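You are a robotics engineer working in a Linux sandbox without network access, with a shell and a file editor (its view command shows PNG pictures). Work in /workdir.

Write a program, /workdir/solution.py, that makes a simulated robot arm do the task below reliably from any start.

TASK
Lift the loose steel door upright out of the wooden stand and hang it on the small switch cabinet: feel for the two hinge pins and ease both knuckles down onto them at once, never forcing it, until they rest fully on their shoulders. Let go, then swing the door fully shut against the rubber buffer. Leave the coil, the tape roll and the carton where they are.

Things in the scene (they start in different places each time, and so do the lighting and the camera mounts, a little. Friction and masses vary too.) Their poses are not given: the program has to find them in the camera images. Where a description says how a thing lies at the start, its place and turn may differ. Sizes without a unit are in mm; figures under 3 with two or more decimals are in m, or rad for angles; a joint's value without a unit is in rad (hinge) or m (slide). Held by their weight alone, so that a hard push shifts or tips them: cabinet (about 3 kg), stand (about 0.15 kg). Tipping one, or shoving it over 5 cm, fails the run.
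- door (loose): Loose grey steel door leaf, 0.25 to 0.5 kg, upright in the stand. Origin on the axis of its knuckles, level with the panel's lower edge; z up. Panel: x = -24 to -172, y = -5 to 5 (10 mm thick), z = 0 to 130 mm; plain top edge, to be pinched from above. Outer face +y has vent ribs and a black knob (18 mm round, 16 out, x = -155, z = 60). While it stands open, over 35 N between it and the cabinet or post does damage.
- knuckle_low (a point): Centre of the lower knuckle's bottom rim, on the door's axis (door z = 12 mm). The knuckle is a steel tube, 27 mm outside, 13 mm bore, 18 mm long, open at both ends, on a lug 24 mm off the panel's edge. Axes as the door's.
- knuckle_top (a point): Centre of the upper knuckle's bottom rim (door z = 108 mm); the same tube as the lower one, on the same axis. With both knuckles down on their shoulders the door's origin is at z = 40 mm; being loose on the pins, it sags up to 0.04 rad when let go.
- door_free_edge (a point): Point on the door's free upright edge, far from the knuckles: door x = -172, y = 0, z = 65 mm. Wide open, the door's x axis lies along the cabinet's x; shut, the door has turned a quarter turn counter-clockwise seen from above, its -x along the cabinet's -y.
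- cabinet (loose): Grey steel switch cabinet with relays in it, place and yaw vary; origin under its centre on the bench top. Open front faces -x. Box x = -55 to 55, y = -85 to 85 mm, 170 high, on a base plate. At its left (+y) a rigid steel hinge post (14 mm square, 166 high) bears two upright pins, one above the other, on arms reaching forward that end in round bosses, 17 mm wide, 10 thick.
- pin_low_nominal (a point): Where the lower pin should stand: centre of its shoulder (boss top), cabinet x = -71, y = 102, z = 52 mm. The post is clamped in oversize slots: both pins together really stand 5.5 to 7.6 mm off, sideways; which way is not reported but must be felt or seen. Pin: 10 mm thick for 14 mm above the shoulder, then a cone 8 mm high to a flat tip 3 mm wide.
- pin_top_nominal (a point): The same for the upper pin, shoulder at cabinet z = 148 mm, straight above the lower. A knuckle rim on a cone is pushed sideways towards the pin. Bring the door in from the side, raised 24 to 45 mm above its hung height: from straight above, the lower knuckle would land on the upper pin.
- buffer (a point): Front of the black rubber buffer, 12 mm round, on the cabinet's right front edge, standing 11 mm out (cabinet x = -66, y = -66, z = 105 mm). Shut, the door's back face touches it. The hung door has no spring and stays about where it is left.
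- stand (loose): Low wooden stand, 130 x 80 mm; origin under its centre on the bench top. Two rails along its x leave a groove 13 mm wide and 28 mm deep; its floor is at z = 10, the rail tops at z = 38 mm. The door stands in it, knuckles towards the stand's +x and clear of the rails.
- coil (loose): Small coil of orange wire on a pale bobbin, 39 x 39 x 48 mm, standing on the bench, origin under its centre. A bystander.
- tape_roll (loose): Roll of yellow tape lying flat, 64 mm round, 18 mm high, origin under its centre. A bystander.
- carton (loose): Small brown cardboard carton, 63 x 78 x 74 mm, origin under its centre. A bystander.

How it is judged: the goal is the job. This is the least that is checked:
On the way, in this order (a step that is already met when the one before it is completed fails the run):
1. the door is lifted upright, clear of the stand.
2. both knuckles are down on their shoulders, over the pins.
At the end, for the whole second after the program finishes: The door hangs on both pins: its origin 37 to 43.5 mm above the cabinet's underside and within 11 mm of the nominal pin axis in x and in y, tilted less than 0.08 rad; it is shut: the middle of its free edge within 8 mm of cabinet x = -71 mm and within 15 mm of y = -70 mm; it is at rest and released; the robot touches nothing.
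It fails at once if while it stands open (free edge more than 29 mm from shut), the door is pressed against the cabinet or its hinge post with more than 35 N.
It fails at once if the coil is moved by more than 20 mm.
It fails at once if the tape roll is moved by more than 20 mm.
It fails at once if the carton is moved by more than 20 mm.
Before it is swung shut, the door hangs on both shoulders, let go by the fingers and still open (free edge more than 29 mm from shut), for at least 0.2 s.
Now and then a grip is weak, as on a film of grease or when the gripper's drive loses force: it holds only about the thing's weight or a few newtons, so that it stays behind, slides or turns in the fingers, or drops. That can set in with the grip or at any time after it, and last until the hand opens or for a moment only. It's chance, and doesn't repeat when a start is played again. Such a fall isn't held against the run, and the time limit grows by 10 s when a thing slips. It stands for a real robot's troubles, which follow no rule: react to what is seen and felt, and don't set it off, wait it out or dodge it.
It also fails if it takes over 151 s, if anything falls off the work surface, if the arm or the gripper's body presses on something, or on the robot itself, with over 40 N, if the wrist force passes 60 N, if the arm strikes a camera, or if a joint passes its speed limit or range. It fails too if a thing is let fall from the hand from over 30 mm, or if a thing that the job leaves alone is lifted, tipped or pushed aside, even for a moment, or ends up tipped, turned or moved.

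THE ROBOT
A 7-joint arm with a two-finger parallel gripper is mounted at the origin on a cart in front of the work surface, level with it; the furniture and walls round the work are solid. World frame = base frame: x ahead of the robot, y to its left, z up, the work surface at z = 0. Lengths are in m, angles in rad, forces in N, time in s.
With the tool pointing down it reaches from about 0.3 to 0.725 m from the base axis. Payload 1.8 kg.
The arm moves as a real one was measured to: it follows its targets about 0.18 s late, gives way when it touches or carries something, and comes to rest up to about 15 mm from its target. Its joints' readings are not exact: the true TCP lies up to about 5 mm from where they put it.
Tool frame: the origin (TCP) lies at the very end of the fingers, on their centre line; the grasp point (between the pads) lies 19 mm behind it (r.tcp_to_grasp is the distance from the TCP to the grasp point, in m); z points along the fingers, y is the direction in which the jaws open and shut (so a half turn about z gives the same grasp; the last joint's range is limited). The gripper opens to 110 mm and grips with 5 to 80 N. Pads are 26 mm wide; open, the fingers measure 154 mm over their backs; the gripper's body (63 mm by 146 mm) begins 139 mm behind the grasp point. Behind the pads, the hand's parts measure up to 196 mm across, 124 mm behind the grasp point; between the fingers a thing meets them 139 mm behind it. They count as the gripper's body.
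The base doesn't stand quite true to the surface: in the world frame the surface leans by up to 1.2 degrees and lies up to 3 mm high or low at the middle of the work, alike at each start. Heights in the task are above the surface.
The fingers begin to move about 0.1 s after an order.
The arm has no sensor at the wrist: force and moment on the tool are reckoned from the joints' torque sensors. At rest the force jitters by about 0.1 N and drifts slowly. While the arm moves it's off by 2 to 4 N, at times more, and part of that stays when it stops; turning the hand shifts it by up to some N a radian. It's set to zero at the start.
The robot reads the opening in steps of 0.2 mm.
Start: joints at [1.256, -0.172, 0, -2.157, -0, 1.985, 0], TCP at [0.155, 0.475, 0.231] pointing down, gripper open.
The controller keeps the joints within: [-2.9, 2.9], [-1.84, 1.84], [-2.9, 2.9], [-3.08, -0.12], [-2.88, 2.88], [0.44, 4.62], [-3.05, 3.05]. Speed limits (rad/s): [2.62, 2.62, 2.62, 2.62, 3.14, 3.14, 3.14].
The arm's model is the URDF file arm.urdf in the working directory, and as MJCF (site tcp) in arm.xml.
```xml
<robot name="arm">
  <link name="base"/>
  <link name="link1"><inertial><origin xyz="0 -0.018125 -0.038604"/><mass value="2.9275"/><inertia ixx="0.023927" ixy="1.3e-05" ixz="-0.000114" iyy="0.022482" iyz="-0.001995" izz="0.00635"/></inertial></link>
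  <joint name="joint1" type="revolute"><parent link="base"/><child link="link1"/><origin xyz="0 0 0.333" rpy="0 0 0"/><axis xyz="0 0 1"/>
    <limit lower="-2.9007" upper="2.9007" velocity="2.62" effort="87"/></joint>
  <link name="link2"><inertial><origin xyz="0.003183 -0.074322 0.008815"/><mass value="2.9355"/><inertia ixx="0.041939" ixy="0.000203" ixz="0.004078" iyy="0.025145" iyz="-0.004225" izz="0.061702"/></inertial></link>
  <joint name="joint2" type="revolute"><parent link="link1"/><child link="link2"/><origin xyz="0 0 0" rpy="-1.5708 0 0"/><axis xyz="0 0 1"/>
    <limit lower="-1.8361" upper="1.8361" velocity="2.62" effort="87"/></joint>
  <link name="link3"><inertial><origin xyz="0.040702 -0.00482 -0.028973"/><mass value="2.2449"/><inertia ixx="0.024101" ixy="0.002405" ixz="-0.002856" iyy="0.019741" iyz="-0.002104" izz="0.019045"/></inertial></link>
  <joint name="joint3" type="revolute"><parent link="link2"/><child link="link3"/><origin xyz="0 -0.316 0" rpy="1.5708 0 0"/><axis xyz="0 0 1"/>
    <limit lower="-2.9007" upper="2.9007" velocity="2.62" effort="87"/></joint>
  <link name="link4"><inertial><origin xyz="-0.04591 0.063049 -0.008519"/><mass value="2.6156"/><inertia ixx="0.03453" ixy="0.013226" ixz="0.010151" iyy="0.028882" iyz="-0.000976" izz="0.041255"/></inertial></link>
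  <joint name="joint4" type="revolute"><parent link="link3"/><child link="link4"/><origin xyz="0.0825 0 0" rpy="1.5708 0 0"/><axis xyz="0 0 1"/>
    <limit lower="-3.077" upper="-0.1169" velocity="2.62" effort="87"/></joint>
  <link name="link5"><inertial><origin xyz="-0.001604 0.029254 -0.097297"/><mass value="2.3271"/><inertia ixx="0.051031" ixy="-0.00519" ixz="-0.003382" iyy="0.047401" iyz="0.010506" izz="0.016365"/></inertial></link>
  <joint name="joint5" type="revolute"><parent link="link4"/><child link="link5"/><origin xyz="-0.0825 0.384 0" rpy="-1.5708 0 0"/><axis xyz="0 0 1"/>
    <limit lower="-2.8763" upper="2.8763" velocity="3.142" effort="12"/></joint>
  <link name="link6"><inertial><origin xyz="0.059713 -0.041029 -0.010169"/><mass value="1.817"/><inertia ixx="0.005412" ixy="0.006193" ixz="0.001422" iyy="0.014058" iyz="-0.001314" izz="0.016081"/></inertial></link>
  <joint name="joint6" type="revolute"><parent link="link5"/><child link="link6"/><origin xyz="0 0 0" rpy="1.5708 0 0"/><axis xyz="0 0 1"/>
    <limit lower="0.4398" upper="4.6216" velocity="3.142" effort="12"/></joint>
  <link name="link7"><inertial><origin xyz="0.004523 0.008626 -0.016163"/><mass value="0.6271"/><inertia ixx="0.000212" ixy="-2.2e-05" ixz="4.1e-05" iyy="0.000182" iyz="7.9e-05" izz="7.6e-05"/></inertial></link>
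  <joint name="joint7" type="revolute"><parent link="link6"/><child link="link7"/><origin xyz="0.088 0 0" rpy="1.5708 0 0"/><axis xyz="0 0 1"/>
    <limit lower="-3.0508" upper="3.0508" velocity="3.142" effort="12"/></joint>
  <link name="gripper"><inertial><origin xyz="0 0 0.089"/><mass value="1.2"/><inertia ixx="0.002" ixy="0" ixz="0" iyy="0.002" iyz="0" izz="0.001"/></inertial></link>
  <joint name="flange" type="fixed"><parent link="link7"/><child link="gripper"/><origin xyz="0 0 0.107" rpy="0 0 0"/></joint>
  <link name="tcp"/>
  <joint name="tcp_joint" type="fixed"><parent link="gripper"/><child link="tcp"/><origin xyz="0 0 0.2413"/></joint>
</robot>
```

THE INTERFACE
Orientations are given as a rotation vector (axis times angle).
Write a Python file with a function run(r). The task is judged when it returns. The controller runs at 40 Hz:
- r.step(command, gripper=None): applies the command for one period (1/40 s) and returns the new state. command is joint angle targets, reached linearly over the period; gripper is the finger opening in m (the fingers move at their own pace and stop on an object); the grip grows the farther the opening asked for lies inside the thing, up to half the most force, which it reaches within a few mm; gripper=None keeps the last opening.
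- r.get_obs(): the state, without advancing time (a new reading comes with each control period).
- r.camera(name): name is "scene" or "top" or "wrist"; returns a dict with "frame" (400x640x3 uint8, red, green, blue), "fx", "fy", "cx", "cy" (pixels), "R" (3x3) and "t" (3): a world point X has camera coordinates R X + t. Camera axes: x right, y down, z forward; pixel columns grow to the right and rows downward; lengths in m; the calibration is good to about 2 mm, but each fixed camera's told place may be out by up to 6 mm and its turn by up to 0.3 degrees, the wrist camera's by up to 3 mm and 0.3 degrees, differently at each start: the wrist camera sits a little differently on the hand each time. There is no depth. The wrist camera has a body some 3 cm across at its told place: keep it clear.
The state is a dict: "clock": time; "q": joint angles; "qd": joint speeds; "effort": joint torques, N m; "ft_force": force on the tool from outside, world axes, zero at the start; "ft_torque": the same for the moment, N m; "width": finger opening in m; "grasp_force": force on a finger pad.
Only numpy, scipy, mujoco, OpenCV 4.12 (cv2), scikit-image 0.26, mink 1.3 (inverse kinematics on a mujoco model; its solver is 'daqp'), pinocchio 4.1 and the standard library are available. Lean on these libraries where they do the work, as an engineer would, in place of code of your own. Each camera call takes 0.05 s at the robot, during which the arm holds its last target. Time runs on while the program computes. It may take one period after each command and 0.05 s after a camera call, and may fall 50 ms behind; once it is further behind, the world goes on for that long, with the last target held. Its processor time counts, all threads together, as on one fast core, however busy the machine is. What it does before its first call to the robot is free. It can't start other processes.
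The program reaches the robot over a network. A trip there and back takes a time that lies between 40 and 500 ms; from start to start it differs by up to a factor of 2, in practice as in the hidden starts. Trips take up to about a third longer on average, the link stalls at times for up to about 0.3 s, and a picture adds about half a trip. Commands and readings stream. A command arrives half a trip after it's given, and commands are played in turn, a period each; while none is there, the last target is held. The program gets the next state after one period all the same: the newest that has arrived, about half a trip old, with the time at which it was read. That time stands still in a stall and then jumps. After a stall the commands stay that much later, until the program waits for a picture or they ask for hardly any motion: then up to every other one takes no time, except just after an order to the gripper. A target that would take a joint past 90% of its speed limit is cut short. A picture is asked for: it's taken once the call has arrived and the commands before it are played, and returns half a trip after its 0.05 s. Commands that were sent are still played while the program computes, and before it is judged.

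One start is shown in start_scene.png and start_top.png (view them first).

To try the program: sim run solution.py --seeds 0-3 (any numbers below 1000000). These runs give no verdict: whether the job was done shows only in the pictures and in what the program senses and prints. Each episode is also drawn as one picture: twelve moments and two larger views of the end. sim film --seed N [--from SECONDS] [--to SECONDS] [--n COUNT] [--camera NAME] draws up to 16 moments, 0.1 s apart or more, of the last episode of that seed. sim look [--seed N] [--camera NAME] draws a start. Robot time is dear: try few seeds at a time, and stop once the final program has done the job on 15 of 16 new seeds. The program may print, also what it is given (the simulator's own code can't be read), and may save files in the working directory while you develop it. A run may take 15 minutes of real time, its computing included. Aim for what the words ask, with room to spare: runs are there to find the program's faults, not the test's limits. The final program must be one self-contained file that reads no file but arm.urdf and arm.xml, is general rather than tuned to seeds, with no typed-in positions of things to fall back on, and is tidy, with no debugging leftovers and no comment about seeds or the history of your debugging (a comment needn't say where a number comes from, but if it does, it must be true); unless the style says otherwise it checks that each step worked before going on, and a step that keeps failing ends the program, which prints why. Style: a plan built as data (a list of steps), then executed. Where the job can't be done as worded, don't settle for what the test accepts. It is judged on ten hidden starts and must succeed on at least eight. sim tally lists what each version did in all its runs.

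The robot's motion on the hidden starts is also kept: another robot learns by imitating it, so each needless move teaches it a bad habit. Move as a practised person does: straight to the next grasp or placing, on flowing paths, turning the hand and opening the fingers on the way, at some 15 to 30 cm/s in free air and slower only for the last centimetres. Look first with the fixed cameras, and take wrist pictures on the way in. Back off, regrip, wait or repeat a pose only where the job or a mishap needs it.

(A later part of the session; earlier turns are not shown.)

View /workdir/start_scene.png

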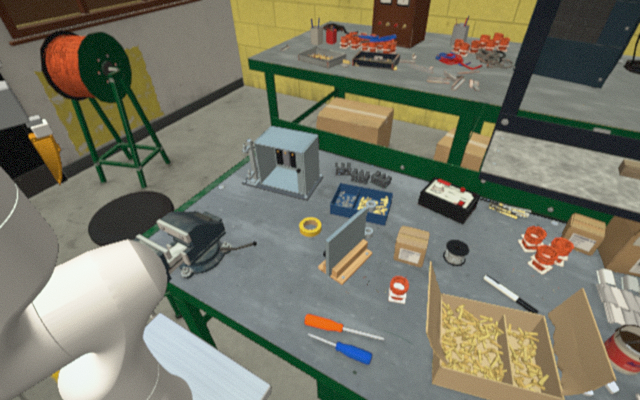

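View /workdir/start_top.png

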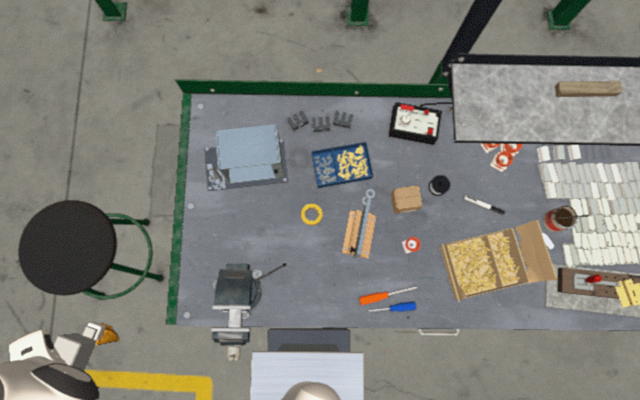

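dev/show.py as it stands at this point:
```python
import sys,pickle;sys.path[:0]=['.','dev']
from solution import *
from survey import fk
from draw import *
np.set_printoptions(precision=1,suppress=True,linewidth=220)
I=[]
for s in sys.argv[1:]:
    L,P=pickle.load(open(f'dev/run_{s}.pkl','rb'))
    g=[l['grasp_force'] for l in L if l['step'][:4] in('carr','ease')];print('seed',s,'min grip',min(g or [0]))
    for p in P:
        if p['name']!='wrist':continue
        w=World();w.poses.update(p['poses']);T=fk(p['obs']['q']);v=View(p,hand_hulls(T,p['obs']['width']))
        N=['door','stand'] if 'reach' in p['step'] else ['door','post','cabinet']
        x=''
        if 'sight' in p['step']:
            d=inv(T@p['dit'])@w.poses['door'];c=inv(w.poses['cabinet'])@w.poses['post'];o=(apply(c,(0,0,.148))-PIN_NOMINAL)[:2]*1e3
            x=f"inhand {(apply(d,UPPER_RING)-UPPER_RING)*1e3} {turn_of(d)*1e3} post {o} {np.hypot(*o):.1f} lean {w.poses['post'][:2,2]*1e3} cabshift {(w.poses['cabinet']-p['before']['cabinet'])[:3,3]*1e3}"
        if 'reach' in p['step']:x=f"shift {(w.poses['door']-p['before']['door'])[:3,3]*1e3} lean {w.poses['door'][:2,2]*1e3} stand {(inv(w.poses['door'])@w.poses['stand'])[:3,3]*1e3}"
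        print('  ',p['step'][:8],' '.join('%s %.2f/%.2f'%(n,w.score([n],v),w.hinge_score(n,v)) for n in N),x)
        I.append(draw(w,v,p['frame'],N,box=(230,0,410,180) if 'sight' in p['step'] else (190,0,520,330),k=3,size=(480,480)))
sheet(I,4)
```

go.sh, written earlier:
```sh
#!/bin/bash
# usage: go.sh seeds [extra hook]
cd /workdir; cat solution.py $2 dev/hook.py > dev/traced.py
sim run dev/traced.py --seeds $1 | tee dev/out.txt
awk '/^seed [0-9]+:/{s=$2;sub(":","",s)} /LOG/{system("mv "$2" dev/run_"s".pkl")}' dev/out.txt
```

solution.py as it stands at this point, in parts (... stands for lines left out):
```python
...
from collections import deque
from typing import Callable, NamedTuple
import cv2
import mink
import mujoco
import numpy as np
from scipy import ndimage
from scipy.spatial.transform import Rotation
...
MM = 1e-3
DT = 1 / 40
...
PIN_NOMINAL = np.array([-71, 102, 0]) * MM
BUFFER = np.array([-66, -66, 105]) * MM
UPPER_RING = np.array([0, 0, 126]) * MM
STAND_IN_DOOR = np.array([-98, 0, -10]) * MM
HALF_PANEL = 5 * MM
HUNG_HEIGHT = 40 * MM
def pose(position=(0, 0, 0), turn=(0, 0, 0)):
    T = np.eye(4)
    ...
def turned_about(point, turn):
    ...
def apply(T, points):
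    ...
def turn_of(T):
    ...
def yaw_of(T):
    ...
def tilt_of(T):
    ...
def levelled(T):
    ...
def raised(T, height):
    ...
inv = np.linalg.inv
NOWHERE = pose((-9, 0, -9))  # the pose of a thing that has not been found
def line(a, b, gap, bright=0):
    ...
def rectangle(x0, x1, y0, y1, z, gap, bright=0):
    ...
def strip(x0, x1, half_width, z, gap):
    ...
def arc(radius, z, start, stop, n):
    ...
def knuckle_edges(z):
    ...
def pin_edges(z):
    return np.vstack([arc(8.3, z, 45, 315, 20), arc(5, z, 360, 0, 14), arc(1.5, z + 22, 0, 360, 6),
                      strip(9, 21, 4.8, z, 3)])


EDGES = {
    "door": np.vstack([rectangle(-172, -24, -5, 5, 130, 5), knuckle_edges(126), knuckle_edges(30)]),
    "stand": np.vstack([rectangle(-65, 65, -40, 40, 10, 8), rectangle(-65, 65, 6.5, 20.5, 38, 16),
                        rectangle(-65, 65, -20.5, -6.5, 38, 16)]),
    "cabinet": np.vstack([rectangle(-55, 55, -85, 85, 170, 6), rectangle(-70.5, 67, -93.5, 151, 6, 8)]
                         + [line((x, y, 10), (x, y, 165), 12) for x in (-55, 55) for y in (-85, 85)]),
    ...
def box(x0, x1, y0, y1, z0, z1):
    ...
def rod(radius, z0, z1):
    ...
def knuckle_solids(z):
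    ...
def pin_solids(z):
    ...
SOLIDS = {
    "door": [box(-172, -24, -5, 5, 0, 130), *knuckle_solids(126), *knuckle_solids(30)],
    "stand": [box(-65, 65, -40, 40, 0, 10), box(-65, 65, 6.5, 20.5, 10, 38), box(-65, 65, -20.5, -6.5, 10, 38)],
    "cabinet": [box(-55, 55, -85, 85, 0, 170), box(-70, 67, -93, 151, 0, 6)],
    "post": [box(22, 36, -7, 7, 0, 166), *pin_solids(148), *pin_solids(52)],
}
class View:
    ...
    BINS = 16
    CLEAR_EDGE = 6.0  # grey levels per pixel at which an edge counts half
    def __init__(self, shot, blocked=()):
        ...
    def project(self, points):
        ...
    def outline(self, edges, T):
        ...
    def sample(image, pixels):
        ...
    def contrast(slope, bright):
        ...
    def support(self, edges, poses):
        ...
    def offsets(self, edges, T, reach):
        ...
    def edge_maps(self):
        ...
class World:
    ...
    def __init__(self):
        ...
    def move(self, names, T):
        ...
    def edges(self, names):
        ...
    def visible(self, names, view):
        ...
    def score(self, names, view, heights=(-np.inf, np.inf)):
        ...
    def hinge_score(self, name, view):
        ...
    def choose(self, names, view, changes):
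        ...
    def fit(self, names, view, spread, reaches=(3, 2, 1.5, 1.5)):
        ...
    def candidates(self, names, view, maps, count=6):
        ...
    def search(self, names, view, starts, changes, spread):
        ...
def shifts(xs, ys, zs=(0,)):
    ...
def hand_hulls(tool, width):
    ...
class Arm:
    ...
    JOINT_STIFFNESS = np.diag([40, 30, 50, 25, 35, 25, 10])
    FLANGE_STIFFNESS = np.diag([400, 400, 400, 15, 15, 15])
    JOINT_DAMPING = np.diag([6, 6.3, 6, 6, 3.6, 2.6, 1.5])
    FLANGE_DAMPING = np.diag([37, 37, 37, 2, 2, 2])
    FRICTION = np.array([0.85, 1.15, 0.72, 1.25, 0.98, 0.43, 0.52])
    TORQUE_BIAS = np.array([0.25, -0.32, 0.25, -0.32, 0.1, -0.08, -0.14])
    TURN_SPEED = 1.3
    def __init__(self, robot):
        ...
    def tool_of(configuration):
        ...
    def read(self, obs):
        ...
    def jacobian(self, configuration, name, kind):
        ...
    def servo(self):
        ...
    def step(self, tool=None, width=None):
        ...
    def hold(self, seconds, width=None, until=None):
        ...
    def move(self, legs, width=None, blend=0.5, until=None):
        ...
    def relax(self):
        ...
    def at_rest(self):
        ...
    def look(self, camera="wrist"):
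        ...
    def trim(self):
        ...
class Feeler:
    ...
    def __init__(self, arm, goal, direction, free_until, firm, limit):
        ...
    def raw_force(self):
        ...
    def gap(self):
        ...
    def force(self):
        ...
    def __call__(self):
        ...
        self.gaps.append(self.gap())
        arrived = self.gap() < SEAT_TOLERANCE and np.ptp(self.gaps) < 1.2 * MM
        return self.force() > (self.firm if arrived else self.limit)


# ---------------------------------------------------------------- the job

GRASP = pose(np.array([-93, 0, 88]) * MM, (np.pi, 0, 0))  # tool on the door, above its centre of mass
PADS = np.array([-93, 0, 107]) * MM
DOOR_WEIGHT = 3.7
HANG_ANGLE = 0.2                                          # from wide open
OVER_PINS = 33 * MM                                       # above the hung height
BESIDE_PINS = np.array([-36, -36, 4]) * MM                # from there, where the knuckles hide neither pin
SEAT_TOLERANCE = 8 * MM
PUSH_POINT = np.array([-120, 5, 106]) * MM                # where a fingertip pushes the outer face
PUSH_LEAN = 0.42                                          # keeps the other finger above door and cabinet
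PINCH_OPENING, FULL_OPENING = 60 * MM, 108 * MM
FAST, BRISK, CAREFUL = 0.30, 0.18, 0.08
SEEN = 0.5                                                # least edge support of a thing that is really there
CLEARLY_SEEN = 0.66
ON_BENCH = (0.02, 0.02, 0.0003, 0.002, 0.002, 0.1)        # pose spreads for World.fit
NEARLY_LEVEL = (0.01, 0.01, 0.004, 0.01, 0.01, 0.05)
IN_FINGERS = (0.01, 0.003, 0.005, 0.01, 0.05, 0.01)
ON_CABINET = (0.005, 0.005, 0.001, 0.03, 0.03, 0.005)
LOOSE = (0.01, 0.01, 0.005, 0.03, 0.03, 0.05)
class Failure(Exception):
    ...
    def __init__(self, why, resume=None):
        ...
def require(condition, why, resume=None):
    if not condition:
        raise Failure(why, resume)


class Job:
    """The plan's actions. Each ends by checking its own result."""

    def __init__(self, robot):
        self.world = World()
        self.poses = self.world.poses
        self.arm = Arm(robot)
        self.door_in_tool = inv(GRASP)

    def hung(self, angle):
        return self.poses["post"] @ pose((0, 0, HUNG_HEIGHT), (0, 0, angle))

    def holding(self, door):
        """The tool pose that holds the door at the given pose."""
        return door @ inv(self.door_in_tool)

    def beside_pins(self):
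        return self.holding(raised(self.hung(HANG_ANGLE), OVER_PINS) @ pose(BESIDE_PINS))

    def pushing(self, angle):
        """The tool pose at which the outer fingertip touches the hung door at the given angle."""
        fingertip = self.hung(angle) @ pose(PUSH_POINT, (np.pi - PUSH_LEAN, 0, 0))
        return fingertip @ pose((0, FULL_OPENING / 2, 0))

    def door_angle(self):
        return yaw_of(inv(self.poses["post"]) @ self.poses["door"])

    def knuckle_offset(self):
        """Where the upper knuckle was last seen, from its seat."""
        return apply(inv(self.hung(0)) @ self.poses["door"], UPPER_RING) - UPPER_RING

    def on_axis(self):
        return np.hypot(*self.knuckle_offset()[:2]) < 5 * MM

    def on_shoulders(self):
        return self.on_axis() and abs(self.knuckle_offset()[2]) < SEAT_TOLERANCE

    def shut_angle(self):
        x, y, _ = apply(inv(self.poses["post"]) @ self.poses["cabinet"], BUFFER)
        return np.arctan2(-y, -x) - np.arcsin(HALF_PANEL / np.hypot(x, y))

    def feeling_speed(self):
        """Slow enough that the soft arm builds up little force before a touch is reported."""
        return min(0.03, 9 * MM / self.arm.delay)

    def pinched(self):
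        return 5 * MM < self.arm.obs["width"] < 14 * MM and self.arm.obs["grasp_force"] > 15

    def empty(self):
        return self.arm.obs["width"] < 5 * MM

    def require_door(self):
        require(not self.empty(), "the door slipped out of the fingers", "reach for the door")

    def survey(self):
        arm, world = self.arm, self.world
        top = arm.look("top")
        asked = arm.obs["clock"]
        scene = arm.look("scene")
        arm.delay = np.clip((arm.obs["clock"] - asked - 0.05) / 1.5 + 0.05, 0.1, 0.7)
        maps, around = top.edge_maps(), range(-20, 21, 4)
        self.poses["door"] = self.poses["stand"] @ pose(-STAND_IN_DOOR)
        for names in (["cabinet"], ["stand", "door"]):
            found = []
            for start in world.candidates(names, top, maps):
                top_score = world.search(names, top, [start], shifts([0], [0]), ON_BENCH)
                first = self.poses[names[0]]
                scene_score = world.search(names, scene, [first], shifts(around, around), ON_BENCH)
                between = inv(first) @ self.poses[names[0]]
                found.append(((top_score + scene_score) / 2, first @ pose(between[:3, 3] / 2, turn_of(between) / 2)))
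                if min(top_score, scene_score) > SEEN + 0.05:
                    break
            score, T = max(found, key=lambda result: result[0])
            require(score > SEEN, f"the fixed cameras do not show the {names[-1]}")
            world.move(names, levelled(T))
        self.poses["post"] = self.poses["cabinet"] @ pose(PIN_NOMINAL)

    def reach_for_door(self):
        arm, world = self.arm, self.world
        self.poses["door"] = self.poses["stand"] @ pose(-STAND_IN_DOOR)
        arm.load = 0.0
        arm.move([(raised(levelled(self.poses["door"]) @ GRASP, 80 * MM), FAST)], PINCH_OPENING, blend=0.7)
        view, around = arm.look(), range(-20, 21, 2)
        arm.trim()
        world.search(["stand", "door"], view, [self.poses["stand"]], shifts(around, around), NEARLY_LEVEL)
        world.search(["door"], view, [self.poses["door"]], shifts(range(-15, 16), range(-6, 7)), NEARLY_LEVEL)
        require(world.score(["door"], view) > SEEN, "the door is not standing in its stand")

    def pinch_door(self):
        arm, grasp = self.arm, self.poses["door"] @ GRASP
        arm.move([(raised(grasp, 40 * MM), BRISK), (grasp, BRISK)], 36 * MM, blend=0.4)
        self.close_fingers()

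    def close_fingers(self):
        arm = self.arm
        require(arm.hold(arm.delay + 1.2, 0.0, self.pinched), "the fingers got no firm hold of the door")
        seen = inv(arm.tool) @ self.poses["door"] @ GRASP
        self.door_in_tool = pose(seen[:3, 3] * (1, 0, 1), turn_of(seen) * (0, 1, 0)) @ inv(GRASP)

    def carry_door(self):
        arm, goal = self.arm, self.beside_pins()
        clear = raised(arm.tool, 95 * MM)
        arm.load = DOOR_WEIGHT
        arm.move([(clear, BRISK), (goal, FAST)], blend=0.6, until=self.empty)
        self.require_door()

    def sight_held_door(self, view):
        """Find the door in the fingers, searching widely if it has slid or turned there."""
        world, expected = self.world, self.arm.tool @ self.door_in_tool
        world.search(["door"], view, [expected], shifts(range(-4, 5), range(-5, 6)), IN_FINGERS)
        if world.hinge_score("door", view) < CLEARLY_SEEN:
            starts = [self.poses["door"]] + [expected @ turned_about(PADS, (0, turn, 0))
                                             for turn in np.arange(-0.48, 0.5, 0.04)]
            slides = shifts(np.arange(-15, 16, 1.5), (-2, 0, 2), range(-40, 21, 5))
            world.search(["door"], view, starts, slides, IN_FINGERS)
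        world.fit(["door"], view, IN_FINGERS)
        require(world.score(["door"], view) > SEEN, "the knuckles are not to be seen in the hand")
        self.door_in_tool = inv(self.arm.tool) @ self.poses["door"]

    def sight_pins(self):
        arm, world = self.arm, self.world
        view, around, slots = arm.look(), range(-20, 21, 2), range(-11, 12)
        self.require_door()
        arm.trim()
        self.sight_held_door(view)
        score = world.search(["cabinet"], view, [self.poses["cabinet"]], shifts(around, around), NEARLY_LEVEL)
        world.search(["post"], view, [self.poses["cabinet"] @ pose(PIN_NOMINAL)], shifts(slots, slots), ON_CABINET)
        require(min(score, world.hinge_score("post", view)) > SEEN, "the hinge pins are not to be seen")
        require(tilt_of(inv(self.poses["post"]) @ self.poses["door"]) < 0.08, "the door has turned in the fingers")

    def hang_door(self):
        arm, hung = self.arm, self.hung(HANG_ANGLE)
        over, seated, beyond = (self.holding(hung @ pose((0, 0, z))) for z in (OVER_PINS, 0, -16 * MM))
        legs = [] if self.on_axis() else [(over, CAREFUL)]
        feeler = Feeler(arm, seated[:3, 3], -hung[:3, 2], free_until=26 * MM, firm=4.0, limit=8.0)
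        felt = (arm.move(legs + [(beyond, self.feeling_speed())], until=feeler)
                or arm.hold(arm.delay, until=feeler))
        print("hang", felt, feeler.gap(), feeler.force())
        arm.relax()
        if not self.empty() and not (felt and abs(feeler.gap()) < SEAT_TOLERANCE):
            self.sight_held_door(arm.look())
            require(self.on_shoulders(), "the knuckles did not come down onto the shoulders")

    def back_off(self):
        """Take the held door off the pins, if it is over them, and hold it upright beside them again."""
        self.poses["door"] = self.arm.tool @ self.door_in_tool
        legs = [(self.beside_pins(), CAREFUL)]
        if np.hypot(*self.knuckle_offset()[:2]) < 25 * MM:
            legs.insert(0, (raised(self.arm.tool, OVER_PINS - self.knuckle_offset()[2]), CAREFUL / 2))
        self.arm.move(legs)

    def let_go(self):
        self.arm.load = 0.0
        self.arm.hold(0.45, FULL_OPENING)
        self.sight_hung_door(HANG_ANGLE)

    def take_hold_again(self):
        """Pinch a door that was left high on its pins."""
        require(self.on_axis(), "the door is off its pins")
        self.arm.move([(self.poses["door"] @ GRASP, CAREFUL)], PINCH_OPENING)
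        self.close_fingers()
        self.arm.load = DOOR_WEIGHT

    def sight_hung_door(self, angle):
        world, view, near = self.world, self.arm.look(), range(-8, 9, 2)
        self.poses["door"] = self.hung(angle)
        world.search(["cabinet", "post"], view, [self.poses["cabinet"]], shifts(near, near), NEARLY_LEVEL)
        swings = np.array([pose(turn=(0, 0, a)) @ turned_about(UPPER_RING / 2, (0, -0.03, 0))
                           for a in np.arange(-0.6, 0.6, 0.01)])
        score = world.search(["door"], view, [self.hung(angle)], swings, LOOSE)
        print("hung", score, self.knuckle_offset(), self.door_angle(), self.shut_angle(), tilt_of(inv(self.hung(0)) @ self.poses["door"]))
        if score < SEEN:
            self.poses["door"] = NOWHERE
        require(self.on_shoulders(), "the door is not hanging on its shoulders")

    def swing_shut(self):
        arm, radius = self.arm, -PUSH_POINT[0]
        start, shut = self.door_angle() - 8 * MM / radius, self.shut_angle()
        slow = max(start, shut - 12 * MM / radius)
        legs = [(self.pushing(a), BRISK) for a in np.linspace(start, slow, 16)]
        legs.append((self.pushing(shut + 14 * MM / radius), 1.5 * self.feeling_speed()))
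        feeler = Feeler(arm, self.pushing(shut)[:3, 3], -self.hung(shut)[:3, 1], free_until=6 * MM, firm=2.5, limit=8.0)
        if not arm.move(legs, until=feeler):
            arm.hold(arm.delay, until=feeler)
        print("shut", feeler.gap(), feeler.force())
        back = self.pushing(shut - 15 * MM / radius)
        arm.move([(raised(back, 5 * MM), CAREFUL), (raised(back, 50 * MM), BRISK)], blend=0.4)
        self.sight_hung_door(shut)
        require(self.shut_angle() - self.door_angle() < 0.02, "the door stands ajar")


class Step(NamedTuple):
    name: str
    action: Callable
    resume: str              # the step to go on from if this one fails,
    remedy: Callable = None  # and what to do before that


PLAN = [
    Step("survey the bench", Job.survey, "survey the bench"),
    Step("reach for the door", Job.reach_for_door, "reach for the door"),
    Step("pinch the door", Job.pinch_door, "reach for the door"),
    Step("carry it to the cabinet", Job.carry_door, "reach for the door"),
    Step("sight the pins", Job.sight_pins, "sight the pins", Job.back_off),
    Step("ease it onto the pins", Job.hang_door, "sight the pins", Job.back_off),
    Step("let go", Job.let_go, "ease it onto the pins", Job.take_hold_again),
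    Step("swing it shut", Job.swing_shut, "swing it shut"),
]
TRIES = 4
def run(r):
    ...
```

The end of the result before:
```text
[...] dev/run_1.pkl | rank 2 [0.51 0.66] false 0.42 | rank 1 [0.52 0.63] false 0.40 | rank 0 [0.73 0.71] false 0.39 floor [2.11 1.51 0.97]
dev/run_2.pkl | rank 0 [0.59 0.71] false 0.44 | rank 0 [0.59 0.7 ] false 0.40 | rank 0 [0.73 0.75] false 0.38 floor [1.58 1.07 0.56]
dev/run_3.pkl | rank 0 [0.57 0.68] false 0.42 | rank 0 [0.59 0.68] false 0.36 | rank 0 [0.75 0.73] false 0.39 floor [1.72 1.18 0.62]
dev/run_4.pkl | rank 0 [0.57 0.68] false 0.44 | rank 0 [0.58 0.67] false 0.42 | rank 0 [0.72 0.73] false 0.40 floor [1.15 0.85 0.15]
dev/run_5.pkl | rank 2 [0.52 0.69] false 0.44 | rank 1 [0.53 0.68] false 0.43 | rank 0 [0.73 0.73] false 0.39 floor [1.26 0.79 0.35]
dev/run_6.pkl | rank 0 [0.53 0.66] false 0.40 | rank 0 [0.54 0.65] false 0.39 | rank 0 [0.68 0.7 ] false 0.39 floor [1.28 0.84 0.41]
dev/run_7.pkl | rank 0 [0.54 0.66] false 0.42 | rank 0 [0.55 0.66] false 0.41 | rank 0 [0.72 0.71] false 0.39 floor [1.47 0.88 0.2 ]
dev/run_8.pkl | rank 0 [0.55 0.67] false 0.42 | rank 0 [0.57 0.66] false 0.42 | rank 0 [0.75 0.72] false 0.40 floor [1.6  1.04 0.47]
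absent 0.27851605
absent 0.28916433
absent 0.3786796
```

```bash
cd /workdir; python3 - <<'E'
s=open('solution.py').read()
def rep(a,b):
    global s
    assert s.count(a)==1,a
    s=s.replace(a,b)
rep("151, 6, 8)]\n","151, 6, 8),\n                          line((-54, 78, 12), (-54, -78, 12), 6, 1)]\n")
rep("count=6","count=10")
rep("if min(top_score, scene_score) > SEEN + 0.05:","if found[-1][0] > SEEN + 0.06:")
rep("[-93, 0, 88]","[-91, 0, 88]");rep("[-93, 0, 107]","[-91, 0, 107]")
rep('self.arm.obs["grasp_force"] > 15','self.arm.obs["grasp_force"] > 32')
rep("arm.delay + 1.2","arm.delay + 0.8")
rep('''        require(self.shut_angle() - self.door_angle() < 0.02, "the door stands ajar")
''','''        require(self.shut_angle() - self.door_angle() < 0.015, "the door stands ajar")

    def get_behind_door(self):
        """Bring the raised fingertip to the outer side of a door that stands ajar."""
        require(self.on_shoulders(), "the door is off its shoulders")
        self.arm.move([(raised(self.pushing(self.door_angle() - 0.12), 45 * MM), BRISK)])
''')
rep('Job.swing_shut, "swing it shut")','Job.swing_shut, "swing it shut", Job.get_behind_door)')
open('solution.py','w').write(s)
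E
cat > dev/f1.py <<'E'

# door stays behind on the first lift; first pin estimate 9 mm out
_c={'n':0,'b':0}
def _grip(j,n,g,L):
    if n.startswith('carry'):
        _c['n']+=1
        if _c['n']==1:return .014
        if _c['n']==24:return 0.
    return g
_sp=Job.sight_pins
def _bad(j):
    _sp(j);_c['b']+=1
    if _c['b']==1:j.poses['post']=j.poses['post']@pose((-.006,.007,0))
PLAN[4]=PLAN[4]._replace(action=_bad)
E
cat > dev/f2.py <<'E'

# door sits 18 mm lower and turned 0.2 rad in the fingers, unknown to the program; first push falls short
_c={'b':0}
def _p(j):
    d=j.poses['door'];j.poses['door']=d@turned_about(PADS,(0,SIGN*.2,0))@pose((0,0,.018));Job.pinch_door(j)
    j.arm.load=3.7;j.arm.move([(raised(j.arm.tool,.03),.1)]);j.arm.hold(.6)
PLAN[2]=PLAN[2]._replace(action=_p)
_sa=Job.shut_angle
def _s(j):
    import sys
    if sys._getframe(1).f_code.co_name=='swing_shut':
        _c['b']+=1
        if _c['b']==1:return _sa(j)-.35
    return _sa(j)
Job.shut_angle=_s
SIGN=1
E
sed 's/SIGN=1/SIGN=-1/;/^Job.shut_angle/d' dev/f2.py > dev/f3.py
(dev/go.sh 9 dev/f1.py; dev/go.sh 10 dev/f2.py; dev/go.sh 11 dev/f3.py) | grep -v 'survey\|LOG\|printed'; python3 dev/show.py 9 10 11
```

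View /workdir/dev/Z.png

```text
seed 9: ran (31.34 s, 0.87 s of it while the program computed)
  peaks (forces smoothed over 0.04 s; joint_speed as a share of its limit): {'wrist_N': 8.75, 'joint_speed': 0.51}
    [ 4.82] reach for the door       err [ 1.   0.6 -0.4] [-0. -0. -0.] delay 0.41
    [ 6.24] pinch the door           err [-0.3  0.1 -1.2] [0. 0. 1.] delay 0.41
    [ 7.67] carry it to the cabinet  err [ -7.3 -73.   14.6] [ -3. -11. -74.] delay 0.41
    'carry it to the cabinet' failed: the door slipped out of the fingers.
    [ 9.42] reach for the door       err [-0.6  0.3  0.3] [ 0. -1. -0.] delay 0.41
    [10.82] pinch the door           err [ 0.1  0.1 -1.7] [0. 1. 1.] delay 0.41
    [13.04] carry it to the cabinet  err [ -3.5 -34.    0.9] [ -0.  -0. -34.] delay 0.41
    [13.64] sight the pins           err [-0.3  1.  -1.9] [0. 3. 1.] delay 0.41
    hang True 0.014504493539265726 8.060402724197118
    [17.24] ease it onto the pins    err [ 0.6  0.3 -2.1] [ 2. -4. -0.] delay 0.41
    'ease it onto the pins' failed: the knuckles did not come down onto the shoulders.
    [19.70] sight the pins           err [ 0.7 -1.6  0.5] [-0. -3. -2.] delay 0.41
    'sight the pins' failed: the door has turned in the fingers.
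    [21.32] sight the pins           err [-0.8 -0.8 -0.2] [-0.  0. -0.] delay 0.41
    hang True -0.0019338089202189878 4.367186151055264
    [24.52] ease it onto the pins    err [0. 0. 0.] [-0. -0. -0.] delay 0.41
    hung 0.69467026 [-0.0023 -0.     -0.001 ] 0.19587855196370593 1.5634250238603964 0.03714004507734918
    [25.57] let go                   err [-0.6 -0.3 -0.9] [-0.  1.  0.] delay 0.41
    shut 0.00020212051719769293 6.028921932852602
    hung 0.7189827 [-0.     -0.0018 -0.0005] 1.56396250037985 1.5634250238603953 0.03271957909227155
    [29.87] swing it shut            err [-1.9  0.8  1.9] [ 1.  5. -3.] delay 0.41
    The door is hung and shut.
seed 9 drawn, picture: /workdir/pics/film_16_9.png
1 run
seed 10: ran (28.72 s, 0.68 s of it while the program computed)
  peaks (forces smoothed over 0.04 s; joint_speed as a share of its limit): {'wrist_N': 5.26, 'joint_speed': 0.47}
    [ 5.35] reach for the door       err [ 1.   0.6 -0.3] [-0. -0. -0.] delay 0.50
    [ 8.18] pinch the door           err [0.3 1.1 3.1] [-0. -4.  0.] delay 0.50
    [10.55] carry it to the cabinet  err [-11.8 -63.2  13.4] [-7. 35. 39.] delay 0.50
    [11.28] sight the pins           err [0.1 0.4 0.8] [ 0. -1.  0.] delay 0.50
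    'sight the pins' failed: the door has turned in the fingers.
    [13.00] sight the pins           err [ 1.  -1.2  0.9] [ 0. -0. -1.] delay 0.50
    hang True -0.005731026632511486 4.392898634959378
    [16.85] ease it onto the pins    err [0. 0. 0.] [ 0. -0. -0.] delay 0.50
    hung 0.72369593 [-0.0029 -0.0008 -0.0016] 0.2128593143895964 1.5652964012005919 0.031596211506453024
    [18.02] let go                   err [-0.4  0.  -0.5] [-0.  1.  0.] delay 0.50
    shut -0.011246548602396043 0.048099582340017065
    hung 0.69599086 [-0.0009 -0.0016 -0.0007] 1.343537588082161 1.5652964012005925 0.030201348685625073
    [22.91] swing it shut            err [-2.4  0.6 -0. ] [ 3.  3. -3.] delay 0.50
    'swing it shut' failed: the door stands ajar.
    shut -0.0011320510339174875 3.089717255666276
    hung 0.71434706 [-0.0004 -0.0016 -0.0007] 1.5675953325606296 1.5652964012005919 0.02928819448800456
    [27.19] swing it shut            err [-3.4  0.5 -0.2] [ 2.  5. -3.] delay 0.50
    The door is hung and shut.
seed 10 drawn, picture: /workdir/pics/film_17_10.png
1 run
seed 11: ran (22.12 s, 0.56 s of it while the program computed)
  peaks (forces smoothed over 0.04 s; joint_speed as a share of its limit): {'wrist_N': 8.03, 'joint_speed': 0.54}
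    [ 5.01] reach for the door       err [ 0.8  0.6 -0.3] [0. 0. 0.] delay 0.39
    [ 7.71] pinch the door           err [-0.9  0.9  0.9] [1. 1. 1.] delay 0.39
    [10.33] carry it to the cabinet  err [ -4.3 -35.1   6. ] [ -1. -17.   6.] delay 0.39
    [10.90] sight the pins           err [ 0.2  0.9 -0.6] [ 0.  1. -0.] delay 0.39
    'sight the pins' failed: the door has turned in the fingers.
    [12.47] sight the pins           err [-2.1 -1.4  0.6] [-1.  1.  0.] delay 0.39
    hang True -0.0004947425236021726 5.777470761397255
    [15.37] ease it onto the pins    err [0. 0. 0.] [ 0. -0. -0.] delay 0.39
    hung 0.78893405 [-0.0017 -0.0006 -0.0016] 0.20823146861556832 1.5823947613194167 0.03422106855067468
    [16.38] let go                   err [-1.1  0.2 -1.4] [ 0.  1. -2.] delay 0.39
    shut -0.0021202873560888648 4.24986279422932
    hung 0.7374205 [-0.0001 -0.0019 -0.0006] 1.5831357278646652 1.5823947613194178 0.035974397441234846
    [20.65] swing it shut            err [-0.4  0.2  1.3] [ 3.  0. -3.] delay 0.39
    The door is hung and shut.
seed 11 drawn, picture: /workdir/pics/film_18_11.png
1 run
seed 9 min grip 0.0
   reach fo door 0.78/0.78 stand 0.72/0.00 shift [-2.9 -9.3 -2.3] lean [ 5.5 10. ] stand [-97.3   0.  -11.1]
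   reach fo door 0.76/0.76 stand 0.69/0.00 shift [-0.8 -5.  -1.1] lean [5.  6.5] stand [-97.3   0.7 -10.6]
   sight th door 0.76/0.76 post 0.14/0.12 cabinet 0.74/0.70 inhand [ 0.3 -2.4  1.8] [3.9 1.  1.9] post [-4.6 14.3] 15.1 lean [-0.9  9.2] cabshift [ 2.2 -5.9  0.3]
   ease it  door 0.72/0.66 post 0.25/0.19 cabinet 0.65/0.59 
   sight th door 0.76/0.76 post 0.70/0.68 cabinet 0.70/0.69 inhand [ 0.6  0.  -6.2] [  9.6 221.5  -5.9] post [2.4 6.7] 7.1 lean [-2.5  9.3] cabshift [ 1.  -1.3  1.4]
   sight th door 0.76/0.76 post 0.79/0.71 cabinet 0.74/0.71 inhand [ 0.   0.1 -0.1] [ 0.7  0.1 -1.3] post [1.3 7.2] 7.3 lean [-0.9  9.1] cabshift [-0.9  1.2 -1.1]
   let go door 0.69/0.69 post 0.82/0.00 cabinet 0.72/0.72 
   swing it door 0.72/0.70 post 0.82/0.77 cabinet 0.68/0.67 
seed 10 min grip 39.99770349557366
   reach fo door 0.76/0.75 stand 0.74/0.00 shift [-5.3 -6.5 -5.9] lean [11.7  6.4] stand [-98.2   0.1  -8.9]
   sight th door 0.77/0.77 post 0.79/0.72 cabinet 0.69/0.67 inhand [-5.5  1.2  0.2] [   3.9 -198.7   -9.7] post [0.2 6.1] 6.1 lean [1.5 5.4] cabshift [-0.9 -4.  -0.4]
   sight th door 0.76/0.74 post 0.77/0.77 cabinet 0.68/0.66 inhand [ 0.2 -0.4 -0.2] [-1.8 -1.9 -5.1] post [1.2 6.4] 6.5 lean [2. 5.] cabshift [ 0.3 -2.   0.6]
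   let go door 0.72/0.71 post 0.66/0.22 cabinet 0.68/0.68 
   swing it door 0.70/0.68 post 0.79/0.70 cabinet 0.61/0.58 
   swing it door 0.71/0.70 post 0.79/0.74 cabinet 0.62/0.60 
seed 11 min grip 39.9942423435823
   reach fo door 0.78/0.77 stand 0.79/0.00 shift [ 2.2 -6.5 -4.7] lean [10.  10.2] stand [-96.1   0.2 -11.6]
   sight th door 0.81/0.80 post 0.80/0.72 cabinet 0.76/0.75 inhand [  3.8  -2.1 -38.2] [ -2.6 205.1  -7. ] post [-2.1  7.4] 7.7 lean [ 0.9 12.4] cabshift [10.5 -2.5  0.4]
   sight th door 0.80/0.77 post 0.77/0.65 cabinet 0.75/0.74 inhand [0.2 0.1 0.6] [-0.9 -1.1 -4. ] post [-2.2  7.3] 7.6 lean [ 3.3 12.2] cabshift [ 0.8  0.7 -2.1]
   let go door 0.79/0.79 post 0.82/0.43 cabinet 0.78/0.76 
   swing it door 0.74/0.71 post 0.85/0.80 cabinet 0.72/0.72
```

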